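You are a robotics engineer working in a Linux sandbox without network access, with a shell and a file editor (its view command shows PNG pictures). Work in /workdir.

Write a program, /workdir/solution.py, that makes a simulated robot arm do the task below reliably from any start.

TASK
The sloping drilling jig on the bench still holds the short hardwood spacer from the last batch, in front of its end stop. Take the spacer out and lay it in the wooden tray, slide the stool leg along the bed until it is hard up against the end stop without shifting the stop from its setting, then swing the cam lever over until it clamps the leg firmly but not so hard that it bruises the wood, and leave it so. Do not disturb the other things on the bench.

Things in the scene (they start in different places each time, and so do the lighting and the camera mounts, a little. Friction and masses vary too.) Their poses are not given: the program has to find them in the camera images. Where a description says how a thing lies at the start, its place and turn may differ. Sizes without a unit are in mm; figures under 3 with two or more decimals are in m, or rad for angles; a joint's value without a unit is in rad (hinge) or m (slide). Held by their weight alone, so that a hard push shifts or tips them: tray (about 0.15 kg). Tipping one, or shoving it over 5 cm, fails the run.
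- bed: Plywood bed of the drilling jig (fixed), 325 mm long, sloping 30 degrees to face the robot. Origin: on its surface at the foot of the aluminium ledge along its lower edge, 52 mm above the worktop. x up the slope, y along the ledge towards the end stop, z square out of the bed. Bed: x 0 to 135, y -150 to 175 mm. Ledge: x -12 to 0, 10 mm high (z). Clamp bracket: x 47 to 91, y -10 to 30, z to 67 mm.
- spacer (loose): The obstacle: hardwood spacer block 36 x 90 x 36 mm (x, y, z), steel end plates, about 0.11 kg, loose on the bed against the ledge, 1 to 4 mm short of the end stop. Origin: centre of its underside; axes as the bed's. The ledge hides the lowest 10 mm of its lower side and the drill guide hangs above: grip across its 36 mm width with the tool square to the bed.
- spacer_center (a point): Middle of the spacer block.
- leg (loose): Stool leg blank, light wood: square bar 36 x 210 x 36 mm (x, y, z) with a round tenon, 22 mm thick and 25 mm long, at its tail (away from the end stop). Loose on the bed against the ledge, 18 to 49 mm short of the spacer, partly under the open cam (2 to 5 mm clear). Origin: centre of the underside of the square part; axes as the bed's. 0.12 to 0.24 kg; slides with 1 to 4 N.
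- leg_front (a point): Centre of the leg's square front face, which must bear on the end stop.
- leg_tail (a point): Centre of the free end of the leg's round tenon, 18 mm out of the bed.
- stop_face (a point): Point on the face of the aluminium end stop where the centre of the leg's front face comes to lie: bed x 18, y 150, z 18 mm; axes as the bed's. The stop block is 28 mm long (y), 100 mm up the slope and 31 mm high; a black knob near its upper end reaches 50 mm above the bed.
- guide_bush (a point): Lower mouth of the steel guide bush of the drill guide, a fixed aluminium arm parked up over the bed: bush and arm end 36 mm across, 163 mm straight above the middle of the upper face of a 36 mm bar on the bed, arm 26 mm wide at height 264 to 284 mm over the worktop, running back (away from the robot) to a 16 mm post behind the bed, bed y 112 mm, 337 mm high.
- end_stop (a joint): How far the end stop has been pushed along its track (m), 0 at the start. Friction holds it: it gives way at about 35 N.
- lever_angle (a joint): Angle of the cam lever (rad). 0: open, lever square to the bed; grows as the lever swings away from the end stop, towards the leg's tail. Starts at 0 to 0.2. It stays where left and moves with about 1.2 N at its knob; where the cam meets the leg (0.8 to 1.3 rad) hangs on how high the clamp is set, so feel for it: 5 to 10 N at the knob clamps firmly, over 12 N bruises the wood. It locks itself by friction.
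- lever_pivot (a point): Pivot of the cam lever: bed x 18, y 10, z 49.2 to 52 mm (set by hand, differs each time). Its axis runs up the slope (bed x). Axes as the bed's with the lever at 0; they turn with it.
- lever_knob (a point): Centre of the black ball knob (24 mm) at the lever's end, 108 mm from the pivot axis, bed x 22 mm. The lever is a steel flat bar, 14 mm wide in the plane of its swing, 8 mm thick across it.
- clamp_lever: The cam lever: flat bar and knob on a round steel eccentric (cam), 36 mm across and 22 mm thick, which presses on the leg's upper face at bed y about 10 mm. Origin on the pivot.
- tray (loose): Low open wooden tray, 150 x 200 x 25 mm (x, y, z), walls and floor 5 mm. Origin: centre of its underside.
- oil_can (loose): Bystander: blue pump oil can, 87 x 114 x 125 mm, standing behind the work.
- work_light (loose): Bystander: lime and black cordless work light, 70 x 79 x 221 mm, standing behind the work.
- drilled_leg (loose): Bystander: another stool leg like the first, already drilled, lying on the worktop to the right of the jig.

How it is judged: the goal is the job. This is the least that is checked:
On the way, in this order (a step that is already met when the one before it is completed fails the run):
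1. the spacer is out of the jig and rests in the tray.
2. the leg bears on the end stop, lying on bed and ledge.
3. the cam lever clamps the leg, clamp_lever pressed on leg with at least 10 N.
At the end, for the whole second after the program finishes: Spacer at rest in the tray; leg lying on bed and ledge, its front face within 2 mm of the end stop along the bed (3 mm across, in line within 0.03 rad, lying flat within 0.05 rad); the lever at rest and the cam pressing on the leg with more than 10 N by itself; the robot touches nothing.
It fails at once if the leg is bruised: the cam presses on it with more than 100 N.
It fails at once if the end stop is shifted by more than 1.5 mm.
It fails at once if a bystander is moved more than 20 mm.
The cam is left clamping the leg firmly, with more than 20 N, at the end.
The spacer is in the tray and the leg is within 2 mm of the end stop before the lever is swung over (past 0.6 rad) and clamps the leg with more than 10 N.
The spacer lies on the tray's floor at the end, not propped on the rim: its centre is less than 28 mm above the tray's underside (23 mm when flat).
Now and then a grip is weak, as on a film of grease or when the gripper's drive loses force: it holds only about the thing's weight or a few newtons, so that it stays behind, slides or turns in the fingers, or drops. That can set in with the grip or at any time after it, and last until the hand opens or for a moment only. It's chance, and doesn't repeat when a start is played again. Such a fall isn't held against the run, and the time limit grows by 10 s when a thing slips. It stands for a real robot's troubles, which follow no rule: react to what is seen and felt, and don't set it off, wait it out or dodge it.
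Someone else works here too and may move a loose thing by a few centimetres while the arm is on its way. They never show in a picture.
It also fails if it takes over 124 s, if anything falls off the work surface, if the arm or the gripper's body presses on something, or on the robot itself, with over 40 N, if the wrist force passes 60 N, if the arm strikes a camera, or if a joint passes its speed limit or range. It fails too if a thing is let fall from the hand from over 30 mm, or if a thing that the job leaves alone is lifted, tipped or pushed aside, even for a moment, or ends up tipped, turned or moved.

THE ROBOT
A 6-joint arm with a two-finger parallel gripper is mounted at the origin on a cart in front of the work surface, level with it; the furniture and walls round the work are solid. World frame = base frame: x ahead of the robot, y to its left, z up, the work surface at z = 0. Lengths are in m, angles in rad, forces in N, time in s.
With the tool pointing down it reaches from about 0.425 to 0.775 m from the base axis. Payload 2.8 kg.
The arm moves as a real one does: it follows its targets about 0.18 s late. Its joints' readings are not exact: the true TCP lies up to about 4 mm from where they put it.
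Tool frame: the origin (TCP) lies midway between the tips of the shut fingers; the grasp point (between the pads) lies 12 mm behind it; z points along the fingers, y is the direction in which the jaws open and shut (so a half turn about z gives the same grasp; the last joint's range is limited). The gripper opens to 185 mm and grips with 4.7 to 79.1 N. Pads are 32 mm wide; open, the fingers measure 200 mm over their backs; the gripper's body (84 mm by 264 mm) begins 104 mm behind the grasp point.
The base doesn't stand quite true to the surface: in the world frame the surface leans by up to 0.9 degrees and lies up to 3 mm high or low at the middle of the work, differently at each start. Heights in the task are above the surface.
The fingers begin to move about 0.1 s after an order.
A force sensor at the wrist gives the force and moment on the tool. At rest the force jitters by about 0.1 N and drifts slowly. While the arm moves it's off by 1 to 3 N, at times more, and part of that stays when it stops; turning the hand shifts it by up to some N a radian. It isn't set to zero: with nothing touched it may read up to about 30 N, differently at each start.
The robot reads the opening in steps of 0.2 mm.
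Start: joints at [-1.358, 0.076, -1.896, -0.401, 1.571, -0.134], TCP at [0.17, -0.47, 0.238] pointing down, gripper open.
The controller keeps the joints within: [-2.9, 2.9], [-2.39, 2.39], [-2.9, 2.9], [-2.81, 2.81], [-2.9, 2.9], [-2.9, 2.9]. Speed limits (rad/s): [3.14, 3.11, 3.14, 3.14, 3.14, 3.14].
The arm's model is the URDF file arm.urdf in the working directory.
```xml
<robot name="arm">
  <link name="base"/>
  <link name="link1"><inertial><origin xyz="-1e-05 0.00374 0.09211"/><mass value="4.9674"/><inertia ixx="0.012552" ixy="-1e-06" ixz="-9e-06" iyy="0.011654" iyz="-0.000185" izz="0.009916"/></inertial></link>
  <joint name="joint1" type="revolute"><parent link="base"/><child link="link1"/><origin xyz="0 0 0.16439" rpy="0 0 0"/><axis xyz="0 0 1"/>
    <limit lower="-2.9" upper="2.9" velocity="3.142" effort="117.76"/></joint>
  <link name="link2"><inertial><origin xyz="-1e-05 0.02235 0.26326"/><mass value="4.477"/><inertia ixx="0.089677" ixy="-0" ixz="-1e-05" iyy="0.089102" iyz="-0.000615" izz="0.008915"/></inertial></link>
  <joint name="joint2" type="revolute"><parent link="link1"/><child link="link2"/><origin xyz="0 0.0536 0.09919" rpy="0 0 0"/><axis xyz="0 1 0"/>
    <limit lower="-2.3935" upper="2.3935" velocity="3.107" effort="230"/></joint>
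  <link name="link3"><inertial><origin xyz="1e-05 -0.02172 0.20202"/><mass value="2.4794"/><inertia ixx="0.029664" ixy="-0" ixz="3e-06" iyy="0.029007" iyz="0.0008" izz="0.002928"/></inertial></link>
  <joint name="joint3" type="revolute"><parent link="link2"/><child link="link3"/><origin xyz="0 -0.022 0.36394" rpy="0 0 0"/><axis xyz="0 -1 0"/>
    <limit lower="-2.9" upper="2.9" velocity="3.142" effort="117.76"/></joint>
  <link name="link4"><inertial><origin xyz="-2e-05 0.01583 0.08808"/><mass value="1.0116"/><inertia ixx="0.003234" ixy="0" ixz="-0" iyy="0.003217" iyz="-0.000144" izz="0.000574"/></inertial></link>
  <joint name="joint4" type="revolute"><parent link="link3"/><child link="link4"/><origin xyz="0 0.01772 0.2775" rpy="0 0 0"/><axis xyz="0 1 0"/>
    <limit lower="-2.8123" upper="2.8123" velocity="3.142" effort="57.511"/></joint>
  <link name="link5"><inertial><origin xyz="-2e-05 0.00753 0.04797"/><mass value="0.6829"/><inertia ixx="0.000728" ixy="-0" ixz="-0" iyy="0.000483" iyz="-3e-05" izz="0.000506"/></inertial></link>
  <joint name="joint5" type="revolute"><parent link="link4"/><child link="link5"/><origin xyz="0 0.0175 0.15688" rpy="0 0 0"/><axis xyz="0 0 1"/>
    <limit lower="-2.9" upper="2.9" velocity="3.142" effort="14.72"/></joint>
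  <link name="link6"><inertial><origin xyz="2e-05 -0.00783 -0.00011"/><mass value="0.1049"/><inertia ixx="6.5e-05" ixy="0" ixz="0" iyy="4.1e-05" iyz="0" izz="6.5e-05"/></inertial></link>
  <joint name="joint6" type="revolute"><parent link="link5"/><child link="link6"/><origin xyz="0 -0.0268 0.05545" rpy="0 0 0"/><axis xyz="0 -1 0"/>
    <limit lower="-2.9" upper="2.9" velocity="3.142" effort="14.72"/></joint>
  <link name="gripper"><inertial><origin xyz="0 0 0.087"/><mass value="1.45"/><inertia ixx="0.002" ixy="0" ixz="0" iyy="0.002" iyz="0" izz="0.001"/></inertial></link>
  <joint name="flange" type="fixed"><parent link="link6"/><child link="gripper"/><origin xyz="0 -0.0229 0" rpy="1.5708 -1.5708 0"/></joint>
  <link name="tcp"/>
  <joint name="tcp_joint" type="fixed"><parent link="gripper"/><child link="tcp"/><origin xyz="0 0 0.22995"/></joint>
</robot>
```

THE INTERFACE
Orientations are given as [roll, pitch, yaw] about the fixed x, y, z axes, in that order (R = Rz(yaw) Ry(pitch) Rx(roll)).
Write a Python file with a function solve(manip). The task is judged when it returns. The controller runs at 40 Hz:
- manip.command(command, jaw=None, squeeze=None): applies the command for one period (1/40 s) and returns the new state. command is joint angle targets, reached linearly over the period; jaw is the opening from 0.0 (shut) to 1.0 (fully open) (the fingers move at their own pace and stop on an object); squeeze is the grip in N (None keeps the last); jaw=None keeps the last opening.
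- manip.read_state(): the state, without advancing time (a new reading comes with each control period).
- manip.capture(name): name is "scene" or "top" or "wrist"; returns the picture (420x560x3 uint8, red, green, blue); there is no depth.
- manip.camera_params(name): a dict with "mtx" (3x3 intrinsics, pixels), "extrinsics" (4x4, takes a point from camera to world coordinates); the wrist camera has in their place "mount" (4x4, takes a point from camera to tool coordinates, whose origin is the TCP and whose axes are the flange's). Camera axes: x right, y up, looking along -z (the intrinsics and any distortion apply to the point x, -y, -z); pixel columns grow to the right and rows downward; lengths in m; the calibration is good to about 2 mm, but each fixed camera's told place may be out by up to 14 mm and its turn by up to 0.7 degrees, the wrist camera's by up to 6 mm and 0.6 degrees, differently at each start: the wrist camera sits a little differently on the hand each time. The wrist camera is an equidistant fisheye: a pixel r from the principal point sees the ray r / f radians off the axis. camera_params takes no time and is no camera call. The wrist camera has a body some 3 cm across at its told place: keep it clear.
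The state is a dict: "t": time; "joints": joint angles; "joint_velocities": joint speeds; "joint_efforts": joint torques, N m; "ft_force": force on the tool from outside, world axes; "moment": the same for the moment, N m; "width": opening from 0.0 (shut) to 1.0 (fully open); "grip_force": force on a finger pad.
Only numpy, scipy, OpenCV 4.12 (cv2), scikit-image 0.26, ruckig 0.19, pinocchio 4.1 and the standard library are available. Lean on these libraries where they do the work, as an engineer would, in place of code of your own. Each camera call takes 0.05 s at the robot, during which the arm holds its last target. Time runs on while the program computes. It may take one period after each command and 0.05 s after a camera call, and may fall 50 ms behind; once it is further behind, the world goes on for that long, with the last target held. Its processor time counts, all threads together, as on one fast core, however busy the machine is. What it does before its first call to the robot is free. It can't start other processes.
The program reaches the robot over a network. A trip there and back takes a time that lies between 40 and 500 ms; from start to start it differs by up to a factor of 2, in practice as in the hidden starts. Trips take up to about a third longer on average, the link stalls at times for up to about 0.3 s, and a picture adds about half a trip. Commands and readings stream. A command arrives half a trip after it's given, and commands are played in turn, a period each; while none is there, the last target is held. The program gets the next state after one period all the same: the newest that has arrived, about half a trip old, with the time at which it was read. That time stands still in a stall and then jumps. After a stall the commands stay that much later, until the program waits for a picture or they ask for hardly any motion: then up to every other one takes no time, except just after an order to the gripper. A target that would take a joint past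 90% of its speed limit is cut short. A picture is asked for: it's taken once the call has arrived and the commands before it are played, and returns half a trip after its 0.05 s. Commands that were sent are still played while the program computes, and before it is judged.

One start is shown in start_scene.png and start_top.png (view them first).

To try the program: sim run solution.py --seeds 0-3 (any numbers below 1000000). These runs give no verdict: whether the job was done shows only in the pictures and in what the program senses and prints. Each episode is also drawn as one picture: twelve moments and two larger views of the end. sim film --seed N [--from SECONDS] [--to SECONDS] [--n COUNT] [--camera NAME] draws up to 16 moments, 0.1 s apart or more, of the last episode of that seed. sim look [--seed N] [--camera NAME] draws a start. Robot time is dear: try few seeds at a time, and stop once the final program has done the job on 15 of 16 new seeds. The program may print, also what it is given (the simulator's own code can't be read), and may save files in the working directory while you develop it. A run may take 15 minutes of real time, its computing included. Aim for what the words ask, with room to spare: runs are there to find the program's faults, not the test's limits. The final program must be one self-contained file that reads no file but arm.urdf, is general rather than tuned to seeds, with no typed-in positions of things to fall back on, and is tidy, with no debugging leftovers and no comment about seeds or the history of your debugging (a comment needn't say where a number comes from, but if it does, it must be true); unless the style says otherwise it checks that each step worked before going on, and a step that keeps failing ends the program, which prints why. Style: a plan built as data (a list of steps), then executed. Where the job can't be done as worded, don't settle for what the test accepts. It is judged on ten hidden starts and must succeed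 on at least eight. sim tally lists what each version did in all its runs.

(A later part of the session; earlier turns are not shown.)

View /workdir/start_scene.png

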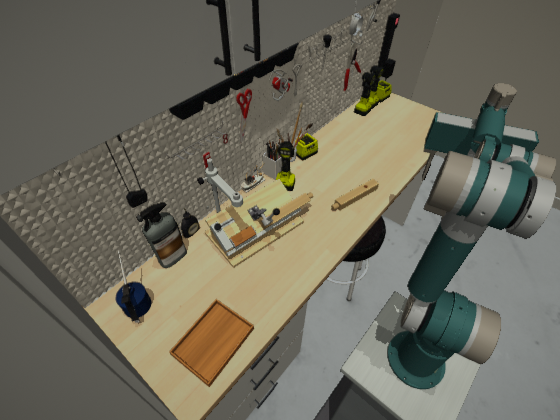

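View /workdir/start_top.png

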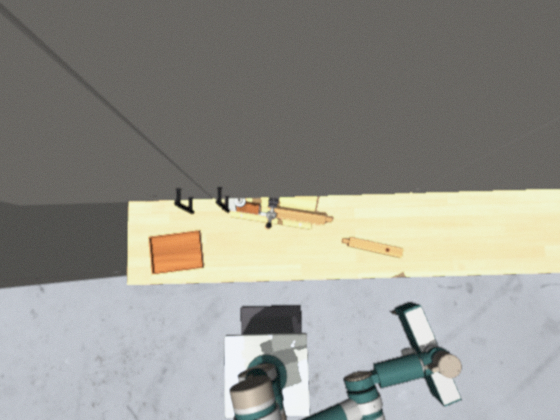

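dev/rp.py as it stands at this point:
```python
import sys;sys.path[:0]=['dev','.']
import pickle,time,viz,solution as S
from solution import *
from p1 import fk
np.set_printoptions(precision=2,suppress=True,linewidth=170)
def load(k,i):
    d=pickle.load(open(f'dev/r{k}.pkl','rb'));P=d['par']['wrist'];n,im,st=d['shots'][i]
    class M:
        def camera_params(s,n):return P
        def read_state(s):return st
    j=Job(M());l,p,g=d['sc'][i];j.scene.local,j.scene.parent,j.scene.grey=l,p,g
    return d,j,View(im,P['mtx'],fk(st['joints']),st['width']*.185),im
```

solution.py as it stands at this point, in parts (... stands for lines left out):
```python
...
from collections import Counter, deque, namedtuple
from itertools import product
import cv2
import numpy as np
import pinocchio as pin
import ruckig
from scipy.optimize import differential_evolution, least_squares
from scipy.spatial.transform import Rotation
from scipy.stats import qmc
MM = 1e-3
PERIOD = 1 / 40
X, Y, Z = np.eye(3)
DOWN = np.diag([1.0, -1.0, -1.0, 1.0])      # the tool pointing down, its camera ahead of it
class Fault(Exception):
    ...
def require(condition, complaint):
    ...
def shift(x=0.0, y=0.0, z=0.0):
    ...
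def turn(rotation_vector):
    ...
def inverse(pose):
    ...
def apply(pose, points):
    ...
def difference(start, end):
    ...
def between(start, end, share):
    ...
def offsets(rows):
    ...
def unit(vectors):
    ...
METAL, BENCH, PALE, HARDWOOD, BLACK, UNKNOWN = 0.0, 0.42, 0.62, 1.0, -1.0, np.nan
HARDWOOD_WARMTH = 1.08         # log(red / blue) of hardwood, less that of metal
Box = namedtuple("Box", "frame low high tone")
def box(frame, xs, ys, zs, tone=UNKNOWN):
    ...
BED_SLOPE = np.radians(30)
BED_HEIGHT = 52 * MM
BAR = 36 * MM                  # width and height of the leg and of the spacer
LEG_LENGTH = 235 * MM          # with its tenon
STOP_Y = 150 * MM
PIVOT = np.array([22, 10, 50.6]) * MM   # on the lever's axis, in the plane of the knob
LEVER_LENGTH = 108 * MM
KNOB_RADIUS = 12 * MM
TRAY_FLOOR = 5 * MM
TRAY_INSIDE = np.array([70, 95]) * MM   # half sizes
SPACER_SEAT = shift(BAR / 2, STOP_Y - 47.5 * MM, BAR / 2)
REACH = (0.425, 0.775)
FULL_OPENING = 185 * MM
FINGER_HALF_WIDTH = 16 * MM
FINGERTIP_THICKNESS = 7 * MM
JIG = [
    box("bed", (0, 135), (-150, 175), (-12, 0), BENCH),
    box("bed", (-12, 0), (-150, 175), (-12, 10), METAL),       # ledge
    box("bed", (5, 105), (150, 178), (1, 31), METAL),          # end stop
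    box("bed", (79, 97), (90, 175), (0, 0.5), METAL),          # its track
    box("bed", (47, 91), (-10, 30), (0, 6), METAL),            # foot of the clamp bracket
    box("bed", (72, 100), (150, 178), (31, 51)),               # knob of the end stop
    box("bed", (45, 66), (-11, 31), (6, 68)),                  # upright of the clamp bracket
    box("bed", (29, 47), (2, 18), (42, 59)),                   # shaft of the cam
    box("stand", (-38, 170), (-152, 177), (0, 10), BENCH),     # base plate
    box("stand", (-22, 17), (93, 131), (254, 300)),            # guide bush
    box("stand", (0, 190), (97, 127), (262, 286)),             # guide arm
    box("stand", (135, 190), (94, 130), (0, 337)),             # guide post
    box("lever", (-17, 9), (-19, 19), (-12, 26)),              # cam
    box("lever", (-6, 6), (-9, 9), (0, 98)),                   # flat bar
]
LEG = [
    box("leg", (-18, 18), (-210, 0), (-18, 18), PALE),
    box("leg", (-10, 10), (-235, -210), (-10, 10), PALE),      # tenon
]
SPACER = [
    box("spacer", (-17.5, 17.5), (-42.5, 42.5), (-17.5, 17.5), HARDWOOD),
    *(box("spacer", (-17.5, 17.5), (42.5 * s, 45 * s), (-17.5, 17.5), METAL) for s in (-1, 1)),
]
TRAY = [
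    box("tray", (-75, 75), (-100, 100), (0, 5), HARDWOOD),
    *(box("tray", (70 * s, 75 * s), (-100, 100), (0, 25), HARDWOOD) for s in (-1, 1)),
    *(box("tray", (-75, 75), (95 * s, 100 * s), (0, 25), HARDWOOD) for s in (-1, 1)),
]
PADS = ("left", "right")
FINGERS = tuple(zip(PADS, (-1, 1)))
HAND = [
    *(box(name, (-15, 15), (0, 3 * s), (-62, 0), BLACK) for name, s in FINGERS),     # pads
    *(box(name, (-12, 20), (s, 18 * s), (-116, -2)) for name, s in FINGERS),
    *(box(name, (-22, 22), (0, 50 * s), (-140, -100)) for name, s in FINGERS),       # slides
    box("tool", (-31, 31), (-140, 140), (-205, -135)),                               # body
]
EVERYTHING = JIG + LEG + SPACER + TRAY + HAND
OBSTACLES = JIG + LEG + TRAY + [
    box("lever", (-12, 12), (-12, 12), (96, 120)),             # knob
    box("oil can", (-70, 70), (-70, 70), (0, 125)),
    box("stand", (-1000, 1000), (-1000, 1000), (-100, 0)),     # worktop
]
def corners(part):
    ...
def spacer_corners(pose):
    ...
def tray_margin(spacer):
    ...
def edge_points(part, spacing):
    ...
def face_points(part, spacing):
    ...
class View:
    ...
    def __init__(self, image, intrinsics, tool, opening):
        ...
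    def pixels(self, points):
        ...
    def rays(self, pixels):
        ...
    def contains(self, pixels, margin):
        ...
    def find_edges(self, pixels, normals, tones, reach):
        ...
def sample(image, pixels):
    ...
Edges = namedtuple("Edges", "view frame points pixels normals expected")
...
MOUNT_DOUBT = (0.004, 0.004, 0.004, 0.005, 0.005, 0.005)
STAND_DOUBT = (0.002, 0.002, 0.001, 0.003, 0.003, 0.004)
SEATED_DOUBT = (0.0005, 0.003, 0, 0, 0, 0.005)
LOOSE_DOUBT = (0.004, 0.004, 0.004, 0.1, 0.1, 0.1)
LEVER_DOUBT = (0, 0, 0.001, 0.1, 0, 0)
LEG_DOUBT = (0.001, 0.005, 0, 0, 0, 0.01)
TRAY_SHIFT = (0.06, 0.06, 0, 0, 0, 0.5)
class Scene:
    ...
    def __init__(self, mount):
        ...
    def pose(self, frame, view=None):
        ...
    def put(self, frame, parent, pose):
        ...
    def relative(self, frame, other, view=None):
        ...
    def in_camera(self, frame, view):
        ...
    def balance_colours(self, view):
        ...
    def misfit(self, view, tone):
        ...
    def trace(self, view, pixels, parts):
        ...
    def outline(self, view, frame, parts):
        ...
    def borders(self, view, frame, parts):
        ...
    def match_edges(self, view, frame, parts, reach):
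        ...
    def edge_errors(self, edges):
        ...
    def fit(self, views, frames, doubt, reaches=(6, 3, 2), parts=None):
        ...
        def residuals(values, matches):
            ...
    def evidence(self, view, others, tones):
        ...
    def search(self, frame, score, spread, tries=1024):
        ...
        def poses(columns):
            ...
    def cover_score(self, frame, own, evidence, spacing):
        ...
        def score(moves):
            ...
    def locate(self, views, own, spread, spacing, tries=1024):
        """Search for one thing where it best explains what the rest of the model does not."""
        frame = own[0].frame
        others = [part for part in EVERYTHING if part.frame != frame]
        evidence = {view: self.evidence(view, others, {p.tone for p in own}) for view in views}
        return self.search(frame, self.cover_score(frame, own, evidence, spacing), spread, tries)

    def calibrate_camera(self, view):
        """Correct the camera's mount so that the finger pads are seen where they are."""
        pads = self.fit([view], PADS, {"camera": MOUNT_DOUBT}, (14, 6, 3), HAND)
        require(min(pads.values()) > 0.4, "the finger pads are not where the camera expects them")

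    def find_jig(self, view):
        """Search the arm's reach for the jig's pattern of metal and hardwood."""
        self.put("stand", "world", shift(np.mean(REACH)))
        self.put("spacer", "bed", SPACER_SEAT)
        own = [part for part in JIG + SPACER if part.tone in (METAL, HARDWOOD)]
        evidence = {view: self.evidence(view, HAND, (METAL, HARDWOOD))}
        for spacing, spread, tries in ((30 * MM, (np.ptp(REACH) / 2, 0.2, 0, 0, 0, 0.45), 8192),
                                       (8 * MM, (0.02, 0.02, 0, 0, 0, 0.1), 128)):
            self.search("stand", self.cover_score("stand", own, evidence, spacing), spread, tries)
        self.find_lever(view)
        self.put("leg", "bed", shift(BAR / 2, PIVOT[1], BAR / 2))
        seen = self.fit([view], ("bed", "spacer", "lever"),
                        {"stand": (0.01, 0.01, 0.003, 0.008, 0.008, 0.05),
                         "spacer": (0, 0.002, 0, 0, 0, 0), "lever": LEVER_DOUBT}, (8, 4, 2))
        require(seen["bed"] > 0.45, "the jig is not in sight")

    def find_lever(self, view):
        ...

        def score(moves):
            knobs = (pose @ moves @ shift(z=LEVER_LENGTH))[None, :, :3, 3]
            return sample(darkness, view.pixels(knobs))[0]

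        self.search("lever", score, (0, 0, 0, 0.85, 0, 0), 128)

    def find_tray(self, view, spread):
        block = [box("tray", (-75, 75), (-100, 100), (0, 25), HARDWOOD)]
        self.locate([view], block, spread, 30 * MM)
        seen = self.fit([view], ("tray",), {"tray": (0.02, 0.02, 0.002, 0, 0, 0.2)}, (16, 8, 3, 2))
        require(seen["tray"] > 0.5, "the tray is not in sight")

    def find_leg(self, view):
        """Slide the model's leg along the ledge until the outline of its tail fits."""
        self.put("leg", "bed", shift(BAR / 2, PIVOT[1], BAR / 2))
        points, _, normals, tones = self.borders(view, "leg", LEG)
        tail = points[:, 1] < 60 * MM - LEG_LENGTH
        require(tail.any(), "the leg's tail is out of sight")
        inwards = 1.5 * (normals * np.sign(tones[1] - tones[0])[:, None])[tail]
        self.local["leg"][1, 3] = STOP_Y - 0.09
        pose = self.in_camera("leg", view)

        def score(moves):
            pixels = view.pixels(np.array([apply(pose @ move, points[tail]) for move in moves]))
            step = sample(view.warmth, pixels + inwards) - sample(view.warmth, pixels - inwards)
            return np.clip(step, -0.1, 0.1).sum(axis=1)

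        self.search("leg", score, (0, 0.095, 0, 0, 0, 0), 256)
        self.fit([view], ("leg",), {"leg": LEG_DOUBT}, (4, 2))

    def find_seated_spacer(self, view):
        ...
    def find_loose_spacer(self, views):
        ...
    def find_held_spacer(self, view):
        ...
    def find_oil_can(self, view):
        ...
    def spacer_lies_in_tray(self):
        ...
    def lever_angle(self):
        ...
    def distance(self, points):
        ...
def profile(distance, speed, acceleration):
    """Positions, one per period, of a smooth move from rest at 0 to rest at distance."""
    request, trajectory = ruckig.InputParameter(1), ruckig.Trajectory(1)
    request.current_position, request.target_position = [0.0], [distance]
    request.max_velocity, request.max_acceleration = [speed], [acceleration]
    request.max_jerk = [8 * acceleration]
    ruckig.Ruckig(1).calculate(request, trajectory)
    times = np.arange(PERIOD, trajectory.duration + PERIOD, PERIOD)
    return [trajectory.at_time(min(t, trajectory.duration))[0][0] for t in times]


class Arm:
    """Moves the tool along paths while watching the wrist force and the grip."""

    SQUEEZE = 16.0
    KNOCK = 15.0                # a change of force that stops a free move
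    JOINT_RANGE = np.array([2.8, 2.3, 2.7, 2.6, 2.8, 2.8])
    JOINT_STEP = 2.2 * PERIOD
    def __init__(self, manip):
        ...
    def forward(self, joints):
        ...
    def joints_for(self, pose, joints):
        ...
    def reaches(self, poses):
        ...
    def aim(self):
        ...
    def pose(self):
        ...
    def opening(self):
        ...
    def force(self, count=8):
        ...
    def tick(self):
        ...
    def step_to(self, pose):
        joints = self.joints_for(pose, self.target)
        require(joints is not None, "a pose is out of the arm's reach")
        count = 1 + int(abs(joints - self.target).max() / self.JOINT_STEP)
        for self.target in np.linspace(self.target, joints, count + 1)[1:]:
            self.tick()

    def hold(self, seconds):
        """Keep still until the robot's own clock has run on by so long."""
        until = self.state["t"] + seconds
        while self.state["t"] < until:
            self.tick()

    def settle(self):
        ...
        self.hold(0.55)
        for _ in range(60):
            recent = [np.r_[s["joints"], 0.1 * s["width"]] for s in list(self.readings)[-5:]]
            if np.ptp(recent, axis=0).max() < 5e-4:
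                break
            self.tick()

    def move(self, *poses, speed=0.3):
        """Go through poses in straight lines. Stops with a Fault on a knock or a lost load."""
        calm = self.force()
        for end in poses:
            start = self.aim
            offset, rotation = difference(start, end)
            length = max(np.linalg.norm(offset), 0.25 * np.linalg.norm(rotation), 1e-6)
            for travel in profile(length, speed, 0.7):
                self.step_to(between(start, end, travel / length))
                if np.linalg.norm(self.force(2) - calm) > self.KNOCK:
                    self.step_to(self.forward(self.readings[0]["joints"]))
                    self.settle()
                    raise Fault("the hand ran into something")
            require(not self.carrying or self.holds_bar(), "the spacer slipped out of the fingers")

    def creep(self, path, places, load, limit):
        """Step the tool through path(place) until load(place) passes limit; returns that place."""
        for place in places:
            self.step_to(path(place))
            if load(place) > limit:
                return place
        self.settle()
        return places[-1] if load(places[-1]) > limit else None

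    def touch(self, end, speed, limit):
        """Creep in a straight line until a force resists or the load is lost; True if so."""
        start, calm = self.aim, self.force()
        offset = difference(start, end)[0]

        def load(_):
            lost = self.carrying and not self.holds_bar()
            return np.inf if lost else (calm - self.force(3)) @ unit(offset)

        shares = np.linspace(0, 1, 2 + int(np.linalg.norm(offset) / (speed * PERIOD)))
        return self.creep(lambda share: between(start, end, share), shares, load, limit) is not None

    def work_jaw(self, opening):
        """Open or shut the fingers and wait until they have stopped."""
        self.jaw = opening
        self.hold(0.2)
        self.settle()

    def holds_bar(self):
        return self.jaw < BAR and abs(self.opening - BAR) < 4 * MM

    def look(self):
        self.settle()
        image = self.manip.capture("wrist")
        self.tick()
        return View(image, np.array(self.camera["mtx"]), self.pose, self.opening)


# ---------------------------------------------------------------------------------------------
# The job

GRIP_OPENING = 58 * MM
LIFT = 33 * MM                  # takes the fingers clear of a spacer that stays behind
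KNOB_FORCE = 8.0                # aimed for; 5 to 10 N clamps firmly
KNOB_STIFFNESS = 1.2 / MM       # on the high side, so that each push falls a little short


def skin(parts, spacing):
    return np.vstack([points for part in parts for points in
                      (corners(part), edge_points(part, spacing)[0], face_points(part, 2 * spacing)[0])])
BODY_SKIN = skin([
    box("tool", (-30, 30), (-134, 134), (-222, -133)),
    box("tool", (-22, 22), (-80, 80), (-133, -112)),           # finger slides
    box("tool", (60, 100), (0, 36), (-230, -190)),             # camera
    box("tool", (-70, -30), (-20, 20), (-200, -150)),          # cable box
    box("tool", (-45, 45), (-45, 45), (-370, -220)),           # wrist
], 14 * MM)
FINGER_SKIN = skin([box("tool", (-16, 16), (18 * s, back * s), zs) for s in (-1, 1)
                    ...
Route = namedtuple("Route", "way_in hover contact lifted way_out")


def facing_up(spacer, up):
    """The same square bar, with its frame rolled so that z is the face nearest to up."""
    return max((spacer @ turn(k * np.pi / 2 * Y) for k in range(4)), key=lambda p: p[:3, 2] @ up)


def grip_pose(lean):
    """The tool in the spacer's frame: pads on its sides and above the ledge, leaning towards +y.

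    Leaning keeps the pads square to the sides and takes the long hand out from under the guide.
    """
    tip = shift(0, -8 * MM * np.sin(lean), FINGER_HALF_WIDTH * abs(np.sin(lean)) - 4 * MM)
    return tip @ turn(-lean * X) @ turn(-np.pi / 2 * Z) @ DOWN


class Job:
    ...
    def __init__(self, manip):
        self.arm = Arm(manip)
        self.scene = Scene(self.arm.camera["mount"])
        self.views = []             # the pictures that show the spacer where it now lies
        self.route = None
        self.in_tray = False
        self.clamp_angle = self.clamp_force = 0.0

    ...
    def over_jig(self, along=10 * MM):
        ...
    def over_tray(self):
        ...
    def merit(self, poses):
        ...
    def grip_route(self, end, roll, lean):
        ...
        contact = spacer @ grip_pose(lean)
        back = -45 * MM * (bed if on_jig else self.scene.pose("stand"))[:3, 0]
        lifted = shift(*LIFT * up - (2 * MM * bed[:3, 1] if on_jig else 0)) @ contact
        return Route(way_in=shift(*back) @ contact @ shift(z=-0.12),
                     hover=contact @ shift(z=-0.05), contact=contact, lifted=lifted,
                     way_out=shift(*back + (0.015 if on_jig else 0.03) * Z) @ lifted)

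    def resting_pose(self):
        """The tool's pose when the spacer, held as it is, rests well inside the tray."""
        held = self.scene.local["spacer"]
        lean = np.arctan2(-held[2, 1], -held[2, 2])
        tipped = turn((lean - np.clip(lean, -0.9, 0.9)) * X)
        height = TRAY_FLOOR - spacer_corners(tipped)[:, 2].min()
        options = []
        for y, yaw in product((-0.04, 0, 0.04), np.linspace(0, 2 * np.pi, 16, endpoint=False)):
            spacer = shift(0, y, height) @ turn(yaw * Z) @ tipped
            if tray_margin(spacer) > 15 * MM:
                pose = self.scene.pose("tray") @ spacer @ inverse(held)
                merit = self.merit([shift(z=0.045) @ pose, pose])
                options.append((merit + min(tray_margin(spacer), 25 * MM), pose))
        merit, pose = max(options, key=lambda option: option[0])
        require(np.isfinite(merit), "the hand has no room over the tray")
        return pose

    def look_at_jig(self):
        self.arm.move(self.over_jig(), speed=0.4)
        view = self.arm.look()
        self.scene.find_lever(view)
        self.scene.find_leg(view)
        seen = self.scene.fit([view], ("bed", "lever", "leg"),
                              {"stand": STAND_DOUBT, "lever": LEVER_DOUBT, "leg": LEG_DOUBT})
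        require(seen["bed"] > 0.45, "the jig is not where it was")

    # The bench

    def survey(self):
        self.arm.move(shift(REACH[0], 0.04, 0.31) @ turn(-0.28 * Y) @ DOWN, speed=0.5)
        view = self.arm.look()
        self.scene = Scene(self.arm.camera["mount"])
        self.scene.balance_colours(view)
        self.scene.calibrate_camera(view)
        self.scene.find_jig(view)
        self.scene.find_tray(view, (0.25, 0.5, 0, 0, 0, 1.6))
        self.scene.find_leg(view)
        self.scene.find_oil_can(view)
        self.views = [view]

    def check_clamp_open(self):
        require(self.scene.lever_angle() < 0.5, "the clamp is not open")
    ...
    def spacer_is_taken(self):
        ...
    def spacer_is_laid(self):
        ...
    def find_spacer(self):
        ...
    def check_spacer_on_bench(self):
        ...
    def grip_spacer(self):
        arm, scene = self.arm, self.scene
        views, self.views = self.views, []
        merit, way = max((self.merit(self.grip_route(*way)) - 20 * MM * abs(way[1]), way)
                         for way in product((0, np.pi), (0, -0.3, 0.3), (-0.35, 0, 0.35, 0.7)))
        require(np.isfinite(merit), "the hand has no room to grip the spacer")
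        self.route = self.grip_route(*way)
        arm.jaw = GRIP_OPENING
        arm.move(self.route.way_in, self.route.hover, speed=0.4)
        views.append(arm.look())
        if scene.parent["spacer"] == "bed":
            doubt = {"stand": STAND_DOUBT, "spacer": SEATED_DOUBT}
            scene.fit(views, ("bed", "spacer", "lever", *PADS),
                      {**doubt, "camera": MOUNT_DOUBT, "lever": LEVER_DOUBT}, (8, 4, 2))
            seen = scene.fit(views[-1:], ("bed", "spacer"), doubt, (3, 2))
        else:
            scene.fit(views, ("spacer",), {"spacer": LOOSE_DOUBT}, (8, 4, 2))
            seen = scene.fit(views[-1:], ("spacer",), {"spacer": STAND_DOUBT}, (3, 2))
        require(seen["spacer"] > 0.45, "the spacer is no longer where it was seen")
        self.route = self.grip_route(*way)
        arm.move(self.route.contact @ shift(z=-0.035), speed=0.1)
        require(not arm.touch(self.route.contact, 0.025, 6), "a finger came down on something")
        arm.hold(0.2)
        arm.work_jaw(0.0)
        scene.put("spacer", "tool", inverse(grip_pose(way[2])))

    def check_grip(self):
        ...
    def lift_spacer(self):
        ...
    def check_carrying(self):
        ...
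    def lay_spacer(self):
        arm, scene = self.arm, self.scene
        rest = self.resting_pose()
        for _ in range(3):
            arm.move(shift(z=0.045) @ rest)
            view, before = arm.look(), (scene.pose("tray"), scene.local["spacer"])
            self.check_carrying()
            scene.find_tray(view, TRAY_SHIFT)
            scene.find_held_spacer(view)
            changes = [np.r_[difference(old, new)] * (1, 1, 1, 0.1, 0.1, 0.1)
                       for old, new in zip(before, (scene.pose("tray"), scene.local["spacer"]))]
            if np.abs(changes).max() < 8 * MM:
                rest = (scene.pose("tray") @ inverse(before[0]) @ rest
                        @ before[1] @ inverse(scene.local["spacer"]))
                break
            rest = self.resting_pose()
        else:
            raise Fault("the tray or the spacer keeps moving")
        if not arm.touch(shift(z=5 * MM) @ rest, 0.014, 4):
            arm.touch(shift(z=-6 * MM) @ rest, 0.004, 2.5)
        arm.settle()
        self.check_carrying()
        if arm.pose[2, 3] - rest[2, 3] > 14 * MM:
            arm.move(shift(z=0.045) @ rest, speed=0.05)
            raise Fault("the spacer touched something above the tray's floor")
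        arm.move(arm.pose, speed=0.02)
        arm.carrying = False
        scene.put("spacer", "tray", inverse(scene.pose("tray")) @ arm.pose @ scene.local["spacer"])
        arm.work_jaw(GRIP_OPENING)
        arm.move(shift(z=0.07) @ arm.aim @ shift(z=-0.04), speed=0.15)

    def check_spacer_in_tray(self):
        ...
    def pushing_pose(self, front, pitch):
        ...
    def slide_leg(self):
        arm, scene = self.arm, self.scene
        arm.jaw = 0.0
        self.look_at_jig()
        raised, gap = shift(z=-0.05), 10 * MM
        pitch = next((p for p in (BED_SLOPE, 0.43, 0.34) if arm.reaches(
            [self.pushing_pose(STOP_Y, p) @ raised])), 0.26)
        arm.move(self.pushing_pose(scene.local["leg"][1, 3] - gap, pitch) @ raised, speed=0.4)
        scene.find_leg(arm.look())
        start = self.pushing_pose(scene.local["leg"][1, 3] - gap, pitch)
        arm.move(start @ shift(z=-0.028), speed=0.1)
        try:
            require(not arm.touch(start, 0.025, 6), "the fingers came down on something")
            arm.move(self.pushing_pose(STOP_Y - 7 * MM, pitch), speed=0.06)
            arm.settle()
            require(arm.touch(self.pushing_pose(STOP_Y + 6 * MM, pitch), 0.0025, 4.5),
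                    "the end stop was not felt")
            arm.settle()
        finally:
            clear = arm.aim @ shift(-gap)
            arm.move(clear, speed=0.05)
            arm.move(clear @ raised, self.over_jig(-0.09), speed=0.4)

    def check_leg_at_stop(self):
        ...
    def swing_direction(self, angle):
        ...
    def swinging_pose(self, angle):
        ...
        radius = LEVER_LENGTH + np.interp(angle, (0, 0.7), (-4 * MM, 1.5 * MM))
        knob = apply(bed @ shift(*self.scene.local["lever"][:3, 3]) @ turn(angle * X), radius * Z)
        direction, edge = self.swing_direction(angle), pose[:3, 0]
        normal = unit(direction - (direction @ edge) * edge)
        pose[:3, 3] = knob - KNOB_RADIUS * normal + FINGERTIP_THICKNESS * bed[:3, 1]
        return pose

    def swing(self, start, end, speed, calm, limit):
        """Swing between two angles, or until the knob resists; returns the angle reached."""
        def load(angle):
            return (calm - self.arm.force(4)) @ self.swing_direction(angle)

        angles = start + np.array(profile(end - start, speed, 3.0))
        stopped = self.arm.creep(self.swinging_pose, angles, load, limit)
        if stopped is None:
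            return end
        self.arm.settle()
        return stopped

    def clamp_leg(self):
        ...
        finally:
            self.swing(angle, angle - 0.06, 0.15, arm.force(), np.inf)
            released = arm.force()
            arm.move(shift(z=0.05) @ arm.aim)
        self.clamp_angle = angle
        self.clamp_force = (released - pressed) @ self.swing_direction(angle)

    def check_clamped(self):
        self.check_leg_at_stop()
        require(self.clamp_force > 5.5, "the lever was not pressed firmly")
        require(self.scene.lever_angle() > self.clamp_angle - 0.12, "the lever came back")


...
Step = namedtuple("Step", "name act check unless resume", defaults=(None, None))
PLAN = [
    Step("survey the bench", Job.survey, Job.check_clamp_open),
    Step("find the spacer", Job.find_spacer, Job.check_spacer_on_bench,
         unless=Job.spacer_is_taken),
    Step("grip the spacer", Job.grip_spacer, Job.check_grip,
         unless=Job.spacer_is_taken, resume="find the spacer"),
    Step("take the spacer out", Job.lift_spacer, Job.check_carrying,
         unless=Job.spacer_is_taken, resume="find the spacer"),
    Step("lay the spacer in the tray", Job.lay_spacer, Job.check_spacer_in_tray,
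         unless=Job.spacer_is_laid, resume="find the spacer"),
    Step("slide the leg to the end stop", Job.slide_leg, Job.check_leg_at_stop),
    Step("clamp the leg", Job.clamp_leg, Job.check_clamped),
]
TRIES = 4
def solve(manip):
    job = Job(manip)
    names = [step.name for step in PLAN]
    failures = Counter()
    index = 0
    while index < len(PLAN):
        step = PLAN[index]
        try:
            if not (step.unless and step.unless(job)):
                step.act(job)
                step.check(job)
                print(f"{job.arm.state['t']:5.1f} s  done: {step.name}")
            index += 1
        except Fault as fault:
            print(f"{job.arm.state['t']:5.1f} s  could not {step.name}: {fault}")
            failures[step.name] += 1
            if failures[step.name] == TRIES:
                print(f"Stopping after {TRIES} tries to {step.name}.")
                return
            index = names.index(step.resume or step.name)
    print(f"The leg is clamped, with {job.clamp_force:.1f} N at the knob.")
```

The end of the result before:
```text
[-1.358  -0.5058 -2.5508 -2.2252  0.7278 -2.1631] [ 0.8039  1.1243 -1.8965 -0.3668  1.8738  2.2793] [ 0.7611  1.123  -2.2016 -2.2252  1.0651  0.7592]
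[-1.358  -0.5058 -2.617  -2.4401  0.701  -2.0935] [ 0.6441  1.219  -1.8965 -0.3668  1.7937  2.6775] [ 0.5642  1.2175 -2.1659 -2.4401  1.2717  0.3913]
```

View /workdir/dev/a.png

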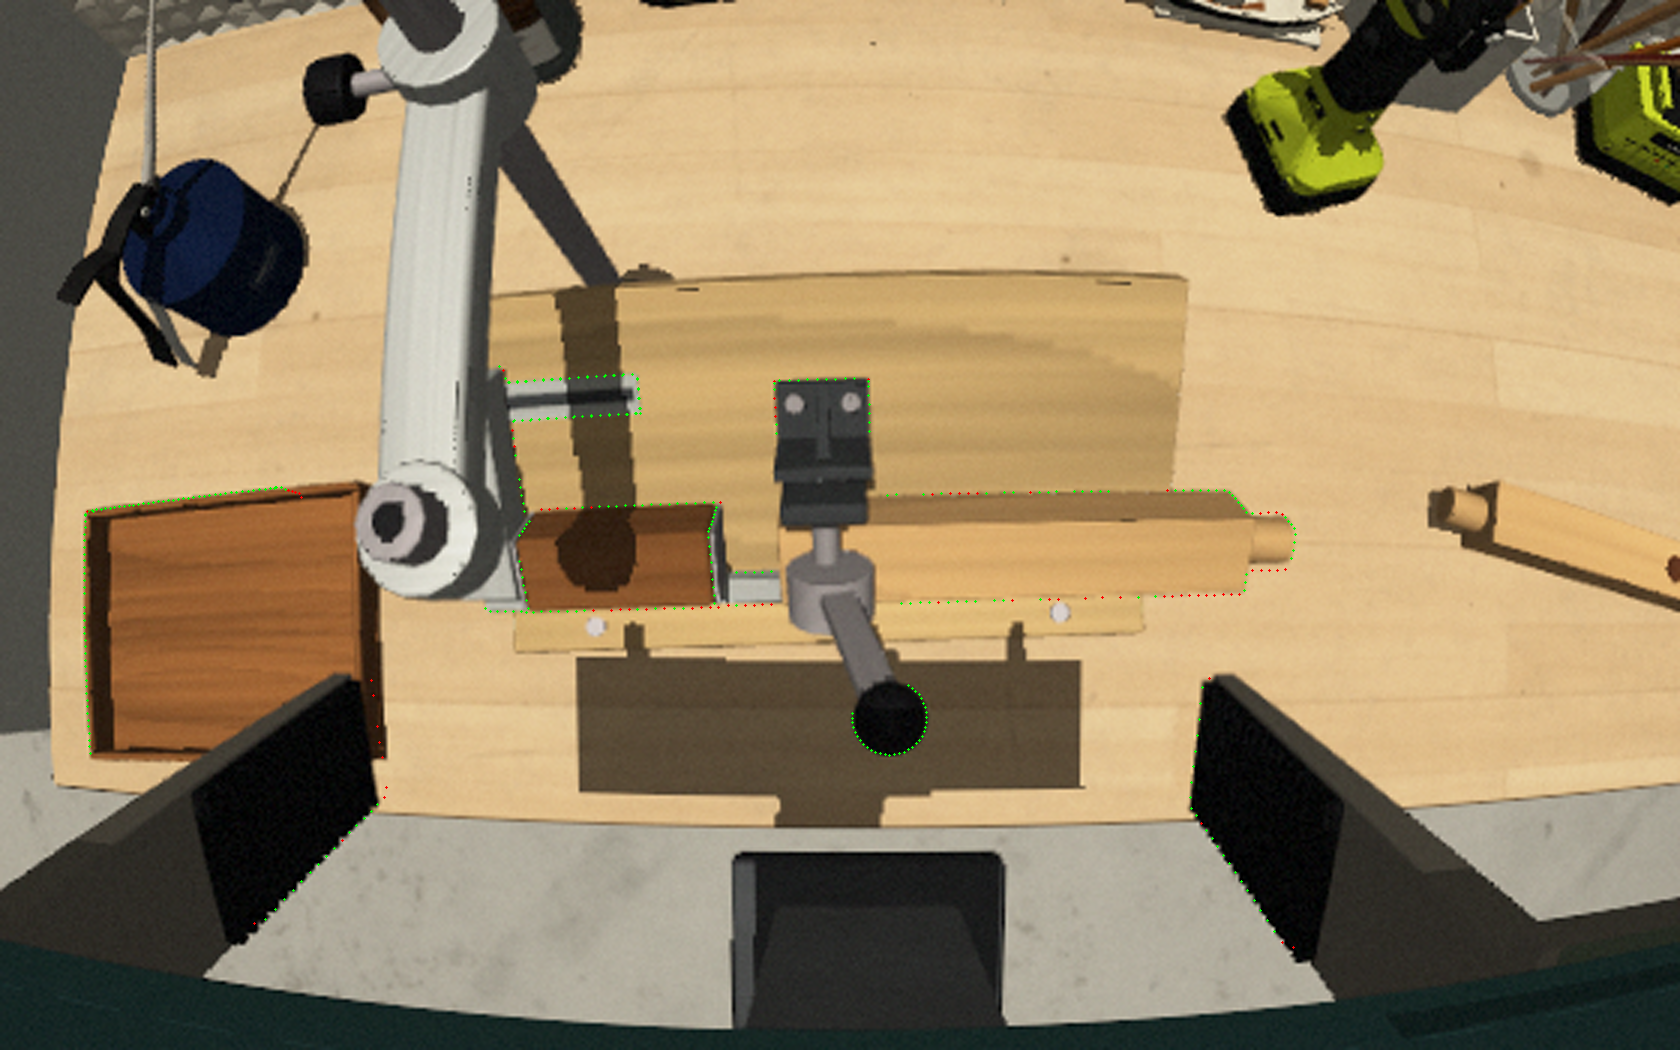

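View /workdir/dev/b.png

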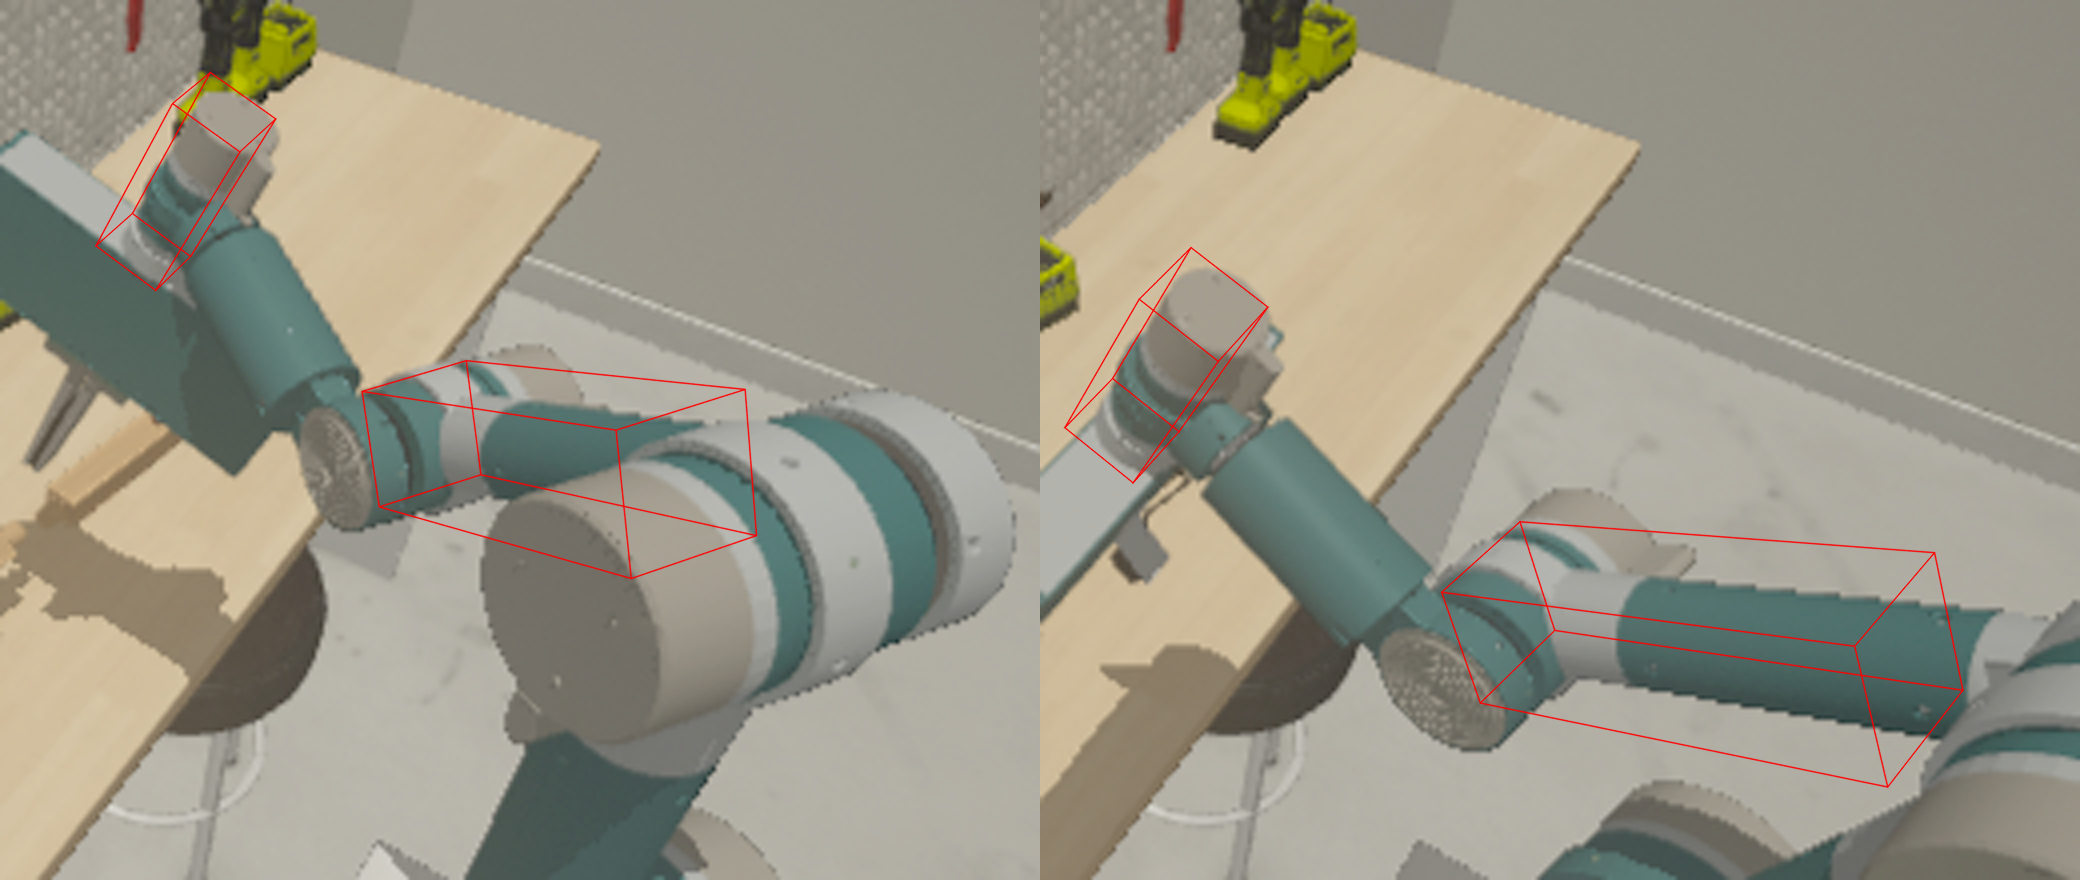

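```bash
cd /workdir; cat > dev/ed.py <<'E'
s=open('solution.py').read()
def rep(a,b):
    global s
    assert s.count(a)==1,(s.count(a),a)
    s=s.replace(a,b)
def span(a,b,new):
    global s
    assert s.count(a)==1,(s.count(a),a)
    i=s.index(a);j=s.index(b,i);s=s[:i]+new+s[j:]
def save():open('solution.py','w').write(s)
E
python - <<'E'
import sys;sys.path[:0]=['dev']
from ed import *
span('    def calibrate_camera','    def find_jig','''    def calibrate_camera(self, views):
        """Correct the camera's mount so that the finger pads are seen where they are."""
        pads = self.fit(views, PADS, {"camera": MOUNT_DOUBT}, (14, 6, 3, 2), HAND)
        require(min(pads.values()) > 0.3, "the finger pads are not where the camera expects them")

''')
span('    def find_tray','    def find_leg','''    def find_tray(self, view, spread):
        """Search within spread; a partly hidden tray looks alike a quarter turn on, so try both."""
        block = [box("tray", (-75, 75), (-100, 100), (0, 25), HARDWOOD)]
        others = [part for part in EVERYTHING if part.frame != "tray"]
        evidence = {view: self.evidence(view, others, (HARDWOOD,))}
        self.search("tray", self.cover_score("tray", block, evidence, 25 * MM), spread)
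        rough, finds = self.local["tray"], []
        for yaw in (0, np.pi / 2) if spread[5] > np.pi / 4 else (0,):
            self.local["tray"] = rough @ turn(yaw * Z)
            self.search("tray", self.cover_score("tray", block, evidence, 8 * MM),
                        (0.04, 0.04, 0, 0, 0, 0.15), 64)
            seen = self.fit([view], ("tray",), {"tray": (0.02, 0.02, 0.002, 0, 0, 0.2)}, (12, 5, 2))
            finds.append((seen["tray"], self.local["tray"]))
        seen, self.local["tray"] = max(finds, key=lambda find: find[0])
        require(seen > 0.5, "the tray is not in sight")

''')
span('    def survey(self):','        self.scene.find_jig','''    def survey(self):
        wide_open = self.arm.look(settle=False)
        self.arm.jaw = 100 * MM
        self.arm.move(shift(REACH[0], 0.07, 0.31) @ turn(-0.28 * Y) @ DOWN, speed=0.5)
        view = self.arm.look()
        self.scene = Scene(self.arm.camera["mount"])
        self.scene.balance_colours(view)
        self.scene.calibrate_camera([wide_open, view])
''')
rep('''    def look(self):
        self.settle()
''','''    def look(self, settle=True):
        if settle:
            self.settle()
''')
rep('[2.8, 2.3, 2.7, 2.6, 2.8, 2.8]','[2.8, 2.3, 2.72, 2.6, 2.8, 2.87]')
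span('    def resting_pose','    def look_at_jig','''    def tray_route(self):
        """The way to above the tray, and the tool's pose when the spacer rests well inside it."""
        held = self.scene.local["spacer"]
        lean = np.arctan2(-held[2, 1], -held[2, 2])
        tipped = turn((lean - np.clip(lean, -0.9, 0.9)) * X)
        height = TRAY_FLOOR - spacer_corners(tipped)[:, 2].min()
        yaws = np.linspace(0, 2 * np.pi, 20, endpoint=False)
        places = [shift(0, y, height) @ turn(yaw * Z) @ tipped
                  for y, yaw in product((-0.04, -0.02, 0, 0.02, 0.04), yaws)]
        for detour in (False, True):
            options = []
            for place in (place for place in places if tray_margin(place) > 15 * MM):
                rest = self.scene.pose("tray") @ place @ inverse(held)
                way = [shift(z=HOVER) @ rest]
                if detour:      # half way there with the hand upright, which folds the arm less
                    way.insert(0, shift(z=0.02) @ upright(between(self.arm.aim, way[0], 0.5)))
                merit = self.merit([*way, rest]) + min(tray_margin(place), 25 * MM)
                options.append((merit, way, rest))
            merit, way, rest = max(options, key=lambda option: option[0])
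            if np.isfinite(merit):
                return way, rest
        raise Fault("the hand has no room over the tray")

''')
rep('''def grip_pose(''','''def upright(tool):
    """The tool turned by the least angle that makes it point straight down."""
    down = -tool[2, :3]
    return tool @ turn(unit(np.cross(Z, down)) * np.arccos(min(1, down[2])))


def grip_pose(''')
rep('''        rest = self.resting_pose()
        for _ in range(3):
            arm.move(shift(z=0.045) @ rest)
''','''        for _ in range(3):
            way, rest = self.tray_route()
            arm.move(*way)
''')
rep('''            rest = self.resting_pose()
''','')
rep('shift(z=0.045) @ rest, speed','shift(z=HOVER) @ rest, speed')
span('KNOB_FORCE = 8.0','\n\ndef skin','''HOVER = 42 * MM                 # the spacer's height over the tray's floor before it goes down
KNOB_FORCE = 7.0                # 5 to 10 N clamps firmly; the arm's delay adds about 1 N
''')
span('    def swing(self','    def check_clamped','''    def swing(self, end, speed, limit=np.inf):
        """Swing on to an angle, or until the knob resists, noting the most force it has taken."""
        def load(angle):
            force = (self.calm - self.arm.force(5)) @ self.swing_direction(angle)
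            self.angle, self.knob_force = angle, max(self.knob_force, force)
            return force

        angles = self.angle + np.array(profile(end - self.angle, speed, 3.0))
        self.arm.creep(self.swinging_pose, angles, load, limit)

    def clamp_leg(self):
        arm = self.arm
        self.angle = self.scene.lever_angle() - 0.09
        arm.move(shift(z=0.03) @ self.swinging_pose(self.angle))
        arm.move(self.swinging_pose(self.angle), speed=0.08)
        arm.settle()
        self.calm = arm.force()
        if self.angle < 0.6:    # the cam cannot meet the leg yet; back off after, to zero the force
            self.swing(0.72, 0.45, 6)
            self.swing(self.angle - 0.03, 0.2)
        self.calm, self.knob_force = arm.force(), 0.0
        while self.knob_force < KNOB_FORCE and self.angle < 1.5:
            self.swing(1.5, 0.05, 3)
            if self.knob_force < KNOB_FORCE:
                self.swing(self.angle + 0.08, 0.016, KNOB_FORCE)
        self.clamp_angle = self.angle
        self.swing(self.angle - 0.06, 0.15)
        self.knob_force -= (self.calm - arm.force()) @ self.swing_direction(self.angle)
        arm.move(shift(z=0.05) @ arm.aim)

''')
rep('self.clamp_force > 5.5, "the lever was not pressed firmly"','self.knob_force > 5.5, "the cam does not press on the leg"')
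rep('job.clamp_force','job.knob_force')
rep('''        self.clamp_angle = self.clamp_force = 0.0
''','''        self.calm = None            # the wrist force with the finger off the knob
        self.angle = self.clamp_angle = self.knob_force = 0.0
''')
span('    def creep(','    def touch','''    def creep(self, path, places, load, limit):
        """Step the tool through path(place) until load(place) passes limit, and come to rest.

        Returns whether the limit was passed.
        """
        for place in places:
            self.step_to(path(place))
            if load(place) > limit:
                break
        loads = [load(place)]
        self.settle(lambda: loads.append(load(place)))
        return max(loads) > limit

''')
rep('shares, load, limit) is not None','shares, load, limit)')
span('    def hold(self','    def move(self','''    def settle(self, watch=lambda: None, seconds=0.55):
        """Wait, by the robot's clock, for the last order to be played and for all to be at rest."""
        start = self.state["t"]
        while self.state["t"] < start + seconds + 1.5:
            self.tick()
            watch()
            recent = [np.r_[s["joints"], 0.1 * s["width"]] for s in list(self.readings)[-5:]]
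            if self.state["t"] > start + seconds and np.ptp(recent, axis=0).max() < 5e-4:
                break

''')
rep('''        self.hold(0.2)
        self.settle()
''','''        self.settle(seconds=0.8)
''')
rep('        arm.hold(0.2)\n','')
rep('''0.004, 2.5)
        arm.settle()
''','''0.004, 2.5)
''')
rep('''not felt")
            arm.settle()
''','''not felt")
''')
save()
E
cat > dev/t5.py <<'E'
from rp import *
from collections import Counter
d,j,v,im=load(1,1);sc=j.scene;arm=j.arm;q0=d['shots'][0][2]['joints'];rng=np.random.default_rng(int(sys.argv[1]));C=Counter();T=[]
def ext(a,b):return rng.choice([a,b,rng.uniform(a,b)])
def go(*ps):
    for p in ps:
        a=arm.aim
        for u in np.linspace(0,1,12):
            q=arm.joints_for(between(a,p,u),arm.target)
            if q is None:raise Fault('reach '+str(arm.target))
            arm.target=q
for n in range(40):
    J=(ext(.475,.62),ext(-.045,.045),ext(-.21,.21));t=(ext(.44,.55),ext(.3,.42),ext(-.3,.3))
    sc.put('stand','world',shift(*J[:2])@turn(J[2]*Z));sc.put('tray','stand',inverse(sc.pose('stand'))@shift(*t[:2])@turn(t[2]*Z));sc.put('spacer','bed',SPACER_SEAT);sc.put('oil can','world',shift(max(.67,t[0]+.15),ext(.3,.41)))
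    c=apply(sc.local['tray'],face_points(TRAY[0],.01)[0])
    if ((c[:,0]>-.045)&(c[:,1]<.185)).any():continue
    arm.target=q0.copy();st='grip'
    try:
        m,w=max((j.merit(j.grip_route(*w))-.02*abs(w[1]),w) for w in product((0,np.pi),(0,-.3,.3),(-.35,0,.35,.7)));require(np.isfinite(m),'nogrip');C[w]+=1
        go(*j.grip_route(*w));sc.put('spacer','tool',inverse(grip_pose(w[2])));st='tray';t0=time.process_time()
        way,rest=j.tray_route();T.append(time.process_time()-t0);C[len(way)]+=1;go(*way,rest);st='retreat';r=shift(z=.07)@rest@shift(z=-.04);go(r);st='over'
        cl=[sc.distance(np.vstack([apply(between(r,j.over_jig(),u),P) for u in np.linspace(0,1,15)])) for P in (BODY_SKIN,FINGER_SKIN)]
        if min(cl)<.01:print('close',np.array(cl)*1e3,np.array(J),np.array(t))
        go(j.over_jig());st='leg'
        p=next((p for p in (BED_SLOPE,.43,.34) if arm.reaches([j.pushing_pose(STOP_Y,p)@shift(z=-.05)])),.26);C['p',p]+=1
        go(j.pushing_pose(0,p)@shift(z=-.05),j.pushing_pose(0,p),j.pushing_pose(.156,p),j.pushing_pose(.143,p)@shift(z=-.05),j.over_jig(-.09),j.over_jig());st='lever'
        go(shift(z=.03)@j.swinging_pose(-.09),*[j.swinging_pose(a) for a in (-.09,.3,.7,1.1,1.55)])
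    except Fault as f:print(st,f,np.array(J),np.array(t))
print(C,np.max(T))
E
for i in 1 2 3; do OMP_NUM_THREADS=1 python dev/t5.py $i > dev/o$i.txt 2>&1 & done; wait; cat dev/o[123].txt
```

```text
grip nogrip [ 0.55 -0.03 -0.21] [0.44 0.3  0.3 ]
tray the hand has no room over the tray [ 0.62  0.04 -0.21] [ 0.5   0.33 -0.3 ]
grip nogrip [0.47 0.04 0.21] [0.44 0.42 0.3 ]
grip nogrip [ 0.47  0.04 -0.21] [ 0.53  0.36 -0.14]
grip nogrip [0.47 0.04 0.21] [ 0.55  0.42 -0.3 ]
grip nogrip [ 0.52  0.04 -0.21] [ 0.44  0.31 -0.3 ]
grip nogrip [0.47 0.04 0.21] [ 0.55  0.39 -0.3 ]
over reach [ 0.57  0.61 -2.68 -2.25  1.33  0.4 ] [ 0.47 -0.04 -0.08] [0.44 0.42 0.17]
close [-9.9  16.92] [0.59 0.04 0.21] [ 0.55  0.4  -0.3 ]
grip nogrip [ 0.47  0.02 -0.06] [0.55 0.35 0.3 ]
over reach [ 0.45  0.34 -2.72 -1.97  1.44  0.28] [ 0.47  0.01 -0.06] [0.44 0.42 0.3 ]
grip nogrip [ 0.47 -0.01  0.04] [0.44 0.37 0.3 ]
grip nogrip [ 0.49  0.   -0.21] [ 0.55  0.3  -0.3 ]
grip nogrip [ 0.47 -0.03  0.21] [0.52 0.3  0.3 ]
grip nogrip [ 0.47  0.04 -0.21] [ 0.51  0.42 -0.29]
tray the hand has no room over the tray [ 0.62 -0.04 -0.21] [ 0.55  0.3  -0.3 ]
grip nogrip [ 0.47  0.03 -0.21] [ 0.55  0.34 -0.3 ]
grip nogrip [ 0.57 -0.01  0.21] [0.44 0.42 0.3 ]
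grip nogrip [ 0.47  0.04 -0.21] [ 0.47  0.42 -0.3 ]
grip nogrip [ 0.47 -0.04  0.21] [0.55 0.42 0.3 ]
Counter({(0, 0, 0.7): 16, 1: 15, ('p', np.float64(0.5235987755982988)): 14, (0, 0, -0.35): 3, 2: 2, ('p', 0.34): 1}) 0.5614050000000006
grip nogrip [ 0.47 -0.04  0.21] [ 0.55  0.32 -0.3 ]
grip nogrip [ 0.47 -0.04  0.21] [0.44 0.42 0.3 ]
grip nogrip [ 0.47 -0.04  0.03] [0.45 0.3  0.3 ]
grip nogrip [ 0.5   0.04 -0.21] [0.44 0.38 0.3 ]
grip nogrip [ 0.53 -0.04 -0.21] [0.51 0.3  0.3 ]
tray the hand has no room over the tray [ 0.62  0.04 -0.21] [ 0.55  0.3  -0.3 ]
grip nogrip [ 0.49 -0.04  0.21] [0.44 0.42 0.3 ]
grip nogrip [ 0.54 -0.04  0.21] [0.52 0.3  0.3 ]
tray the hand has no room over the tray [ 0.61 -0.03 -0.21] [0.53 0.3  0.3 ]
grip nogrip [ 0.47 -0.04  0.21] [0.55 0.31 0.3 ]
tray the hand has no room over the tray [0.62 0.04 0.21] [0.44 0.3  0.3 ]
grip nogrip [ 0.47  0.04 -0.21] [0.55 0.42 0.3 ]
Counter({('p', np.float64(0.5235987755982988)): 22, 1: 21, (0, 0, 0.7): 20, (0, 0, -0.35): 7, 2: 3, ('p', 0.34): 1, ('p', 0.43): 1}) 0.5510388299999995
grip nogrip [ 0.47 -0.04 -0.21] [ 0.44  0.3  -0.3 ]
grip nogrip [ 0.47  0.04 -0.21] [0.55 0.39 0.3 ]
grip nogrip [ 0.56 -0.03  0.21] [0.44 0.37 0.3 ]
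grip nogrip [ 0.47 -0.04 -0.05] [0.55 0.3  0.3 ]
grip nogrip [0.47 0.04 0.21] [0.44 0.39 0.19]
grip nogrip [0.54 0.04 0.21] [ 0.44  0.37 -0.3 ]
over reach [ 0.48  0.49 -2.68 -2.12  1.41  0.33] [ 0.47 -0.04 -0.21] [0.46 0.41 0.3 ]
grip nogrip [0.47 0.04 0.16] [0.5  0.42 0.3 ]
tray the hand has no room over the tray [ 0.62 -0.04 -0.21] [ 0.55  0.3  -0.3 ]
grip nogrip [ 0.47  0.04 -0.02] [0.55 0.34 0.09]
grip nogrip [0.47 0.01 0.21] [0.46 0.36 0.18]
grip nogrip [ 0.47 -0.04  0.01] [0.48 0.42 0.15]
grip nogrip [ 0.47 -0.04 -0.21] [ 0.49  0.3  -0.3 ]
grip nogrip [ 0.47 -0.04  0.21] [ 0.52  0.42 -0.3 ]
tray the hand has no room over the tray [ 0.62 -0.04 -0.13] [0.55 0.3  0.13]
Counter({(0, 0, 0.7): 19, 1: 19, ('p', np.float64(0.5235987755982988)): 14, ('p', 0.34): 2, (0, 0, -0.35): 2, ('p', 0.26): 1, ('p', 0.43): 1}) 0.2419565979999998
```

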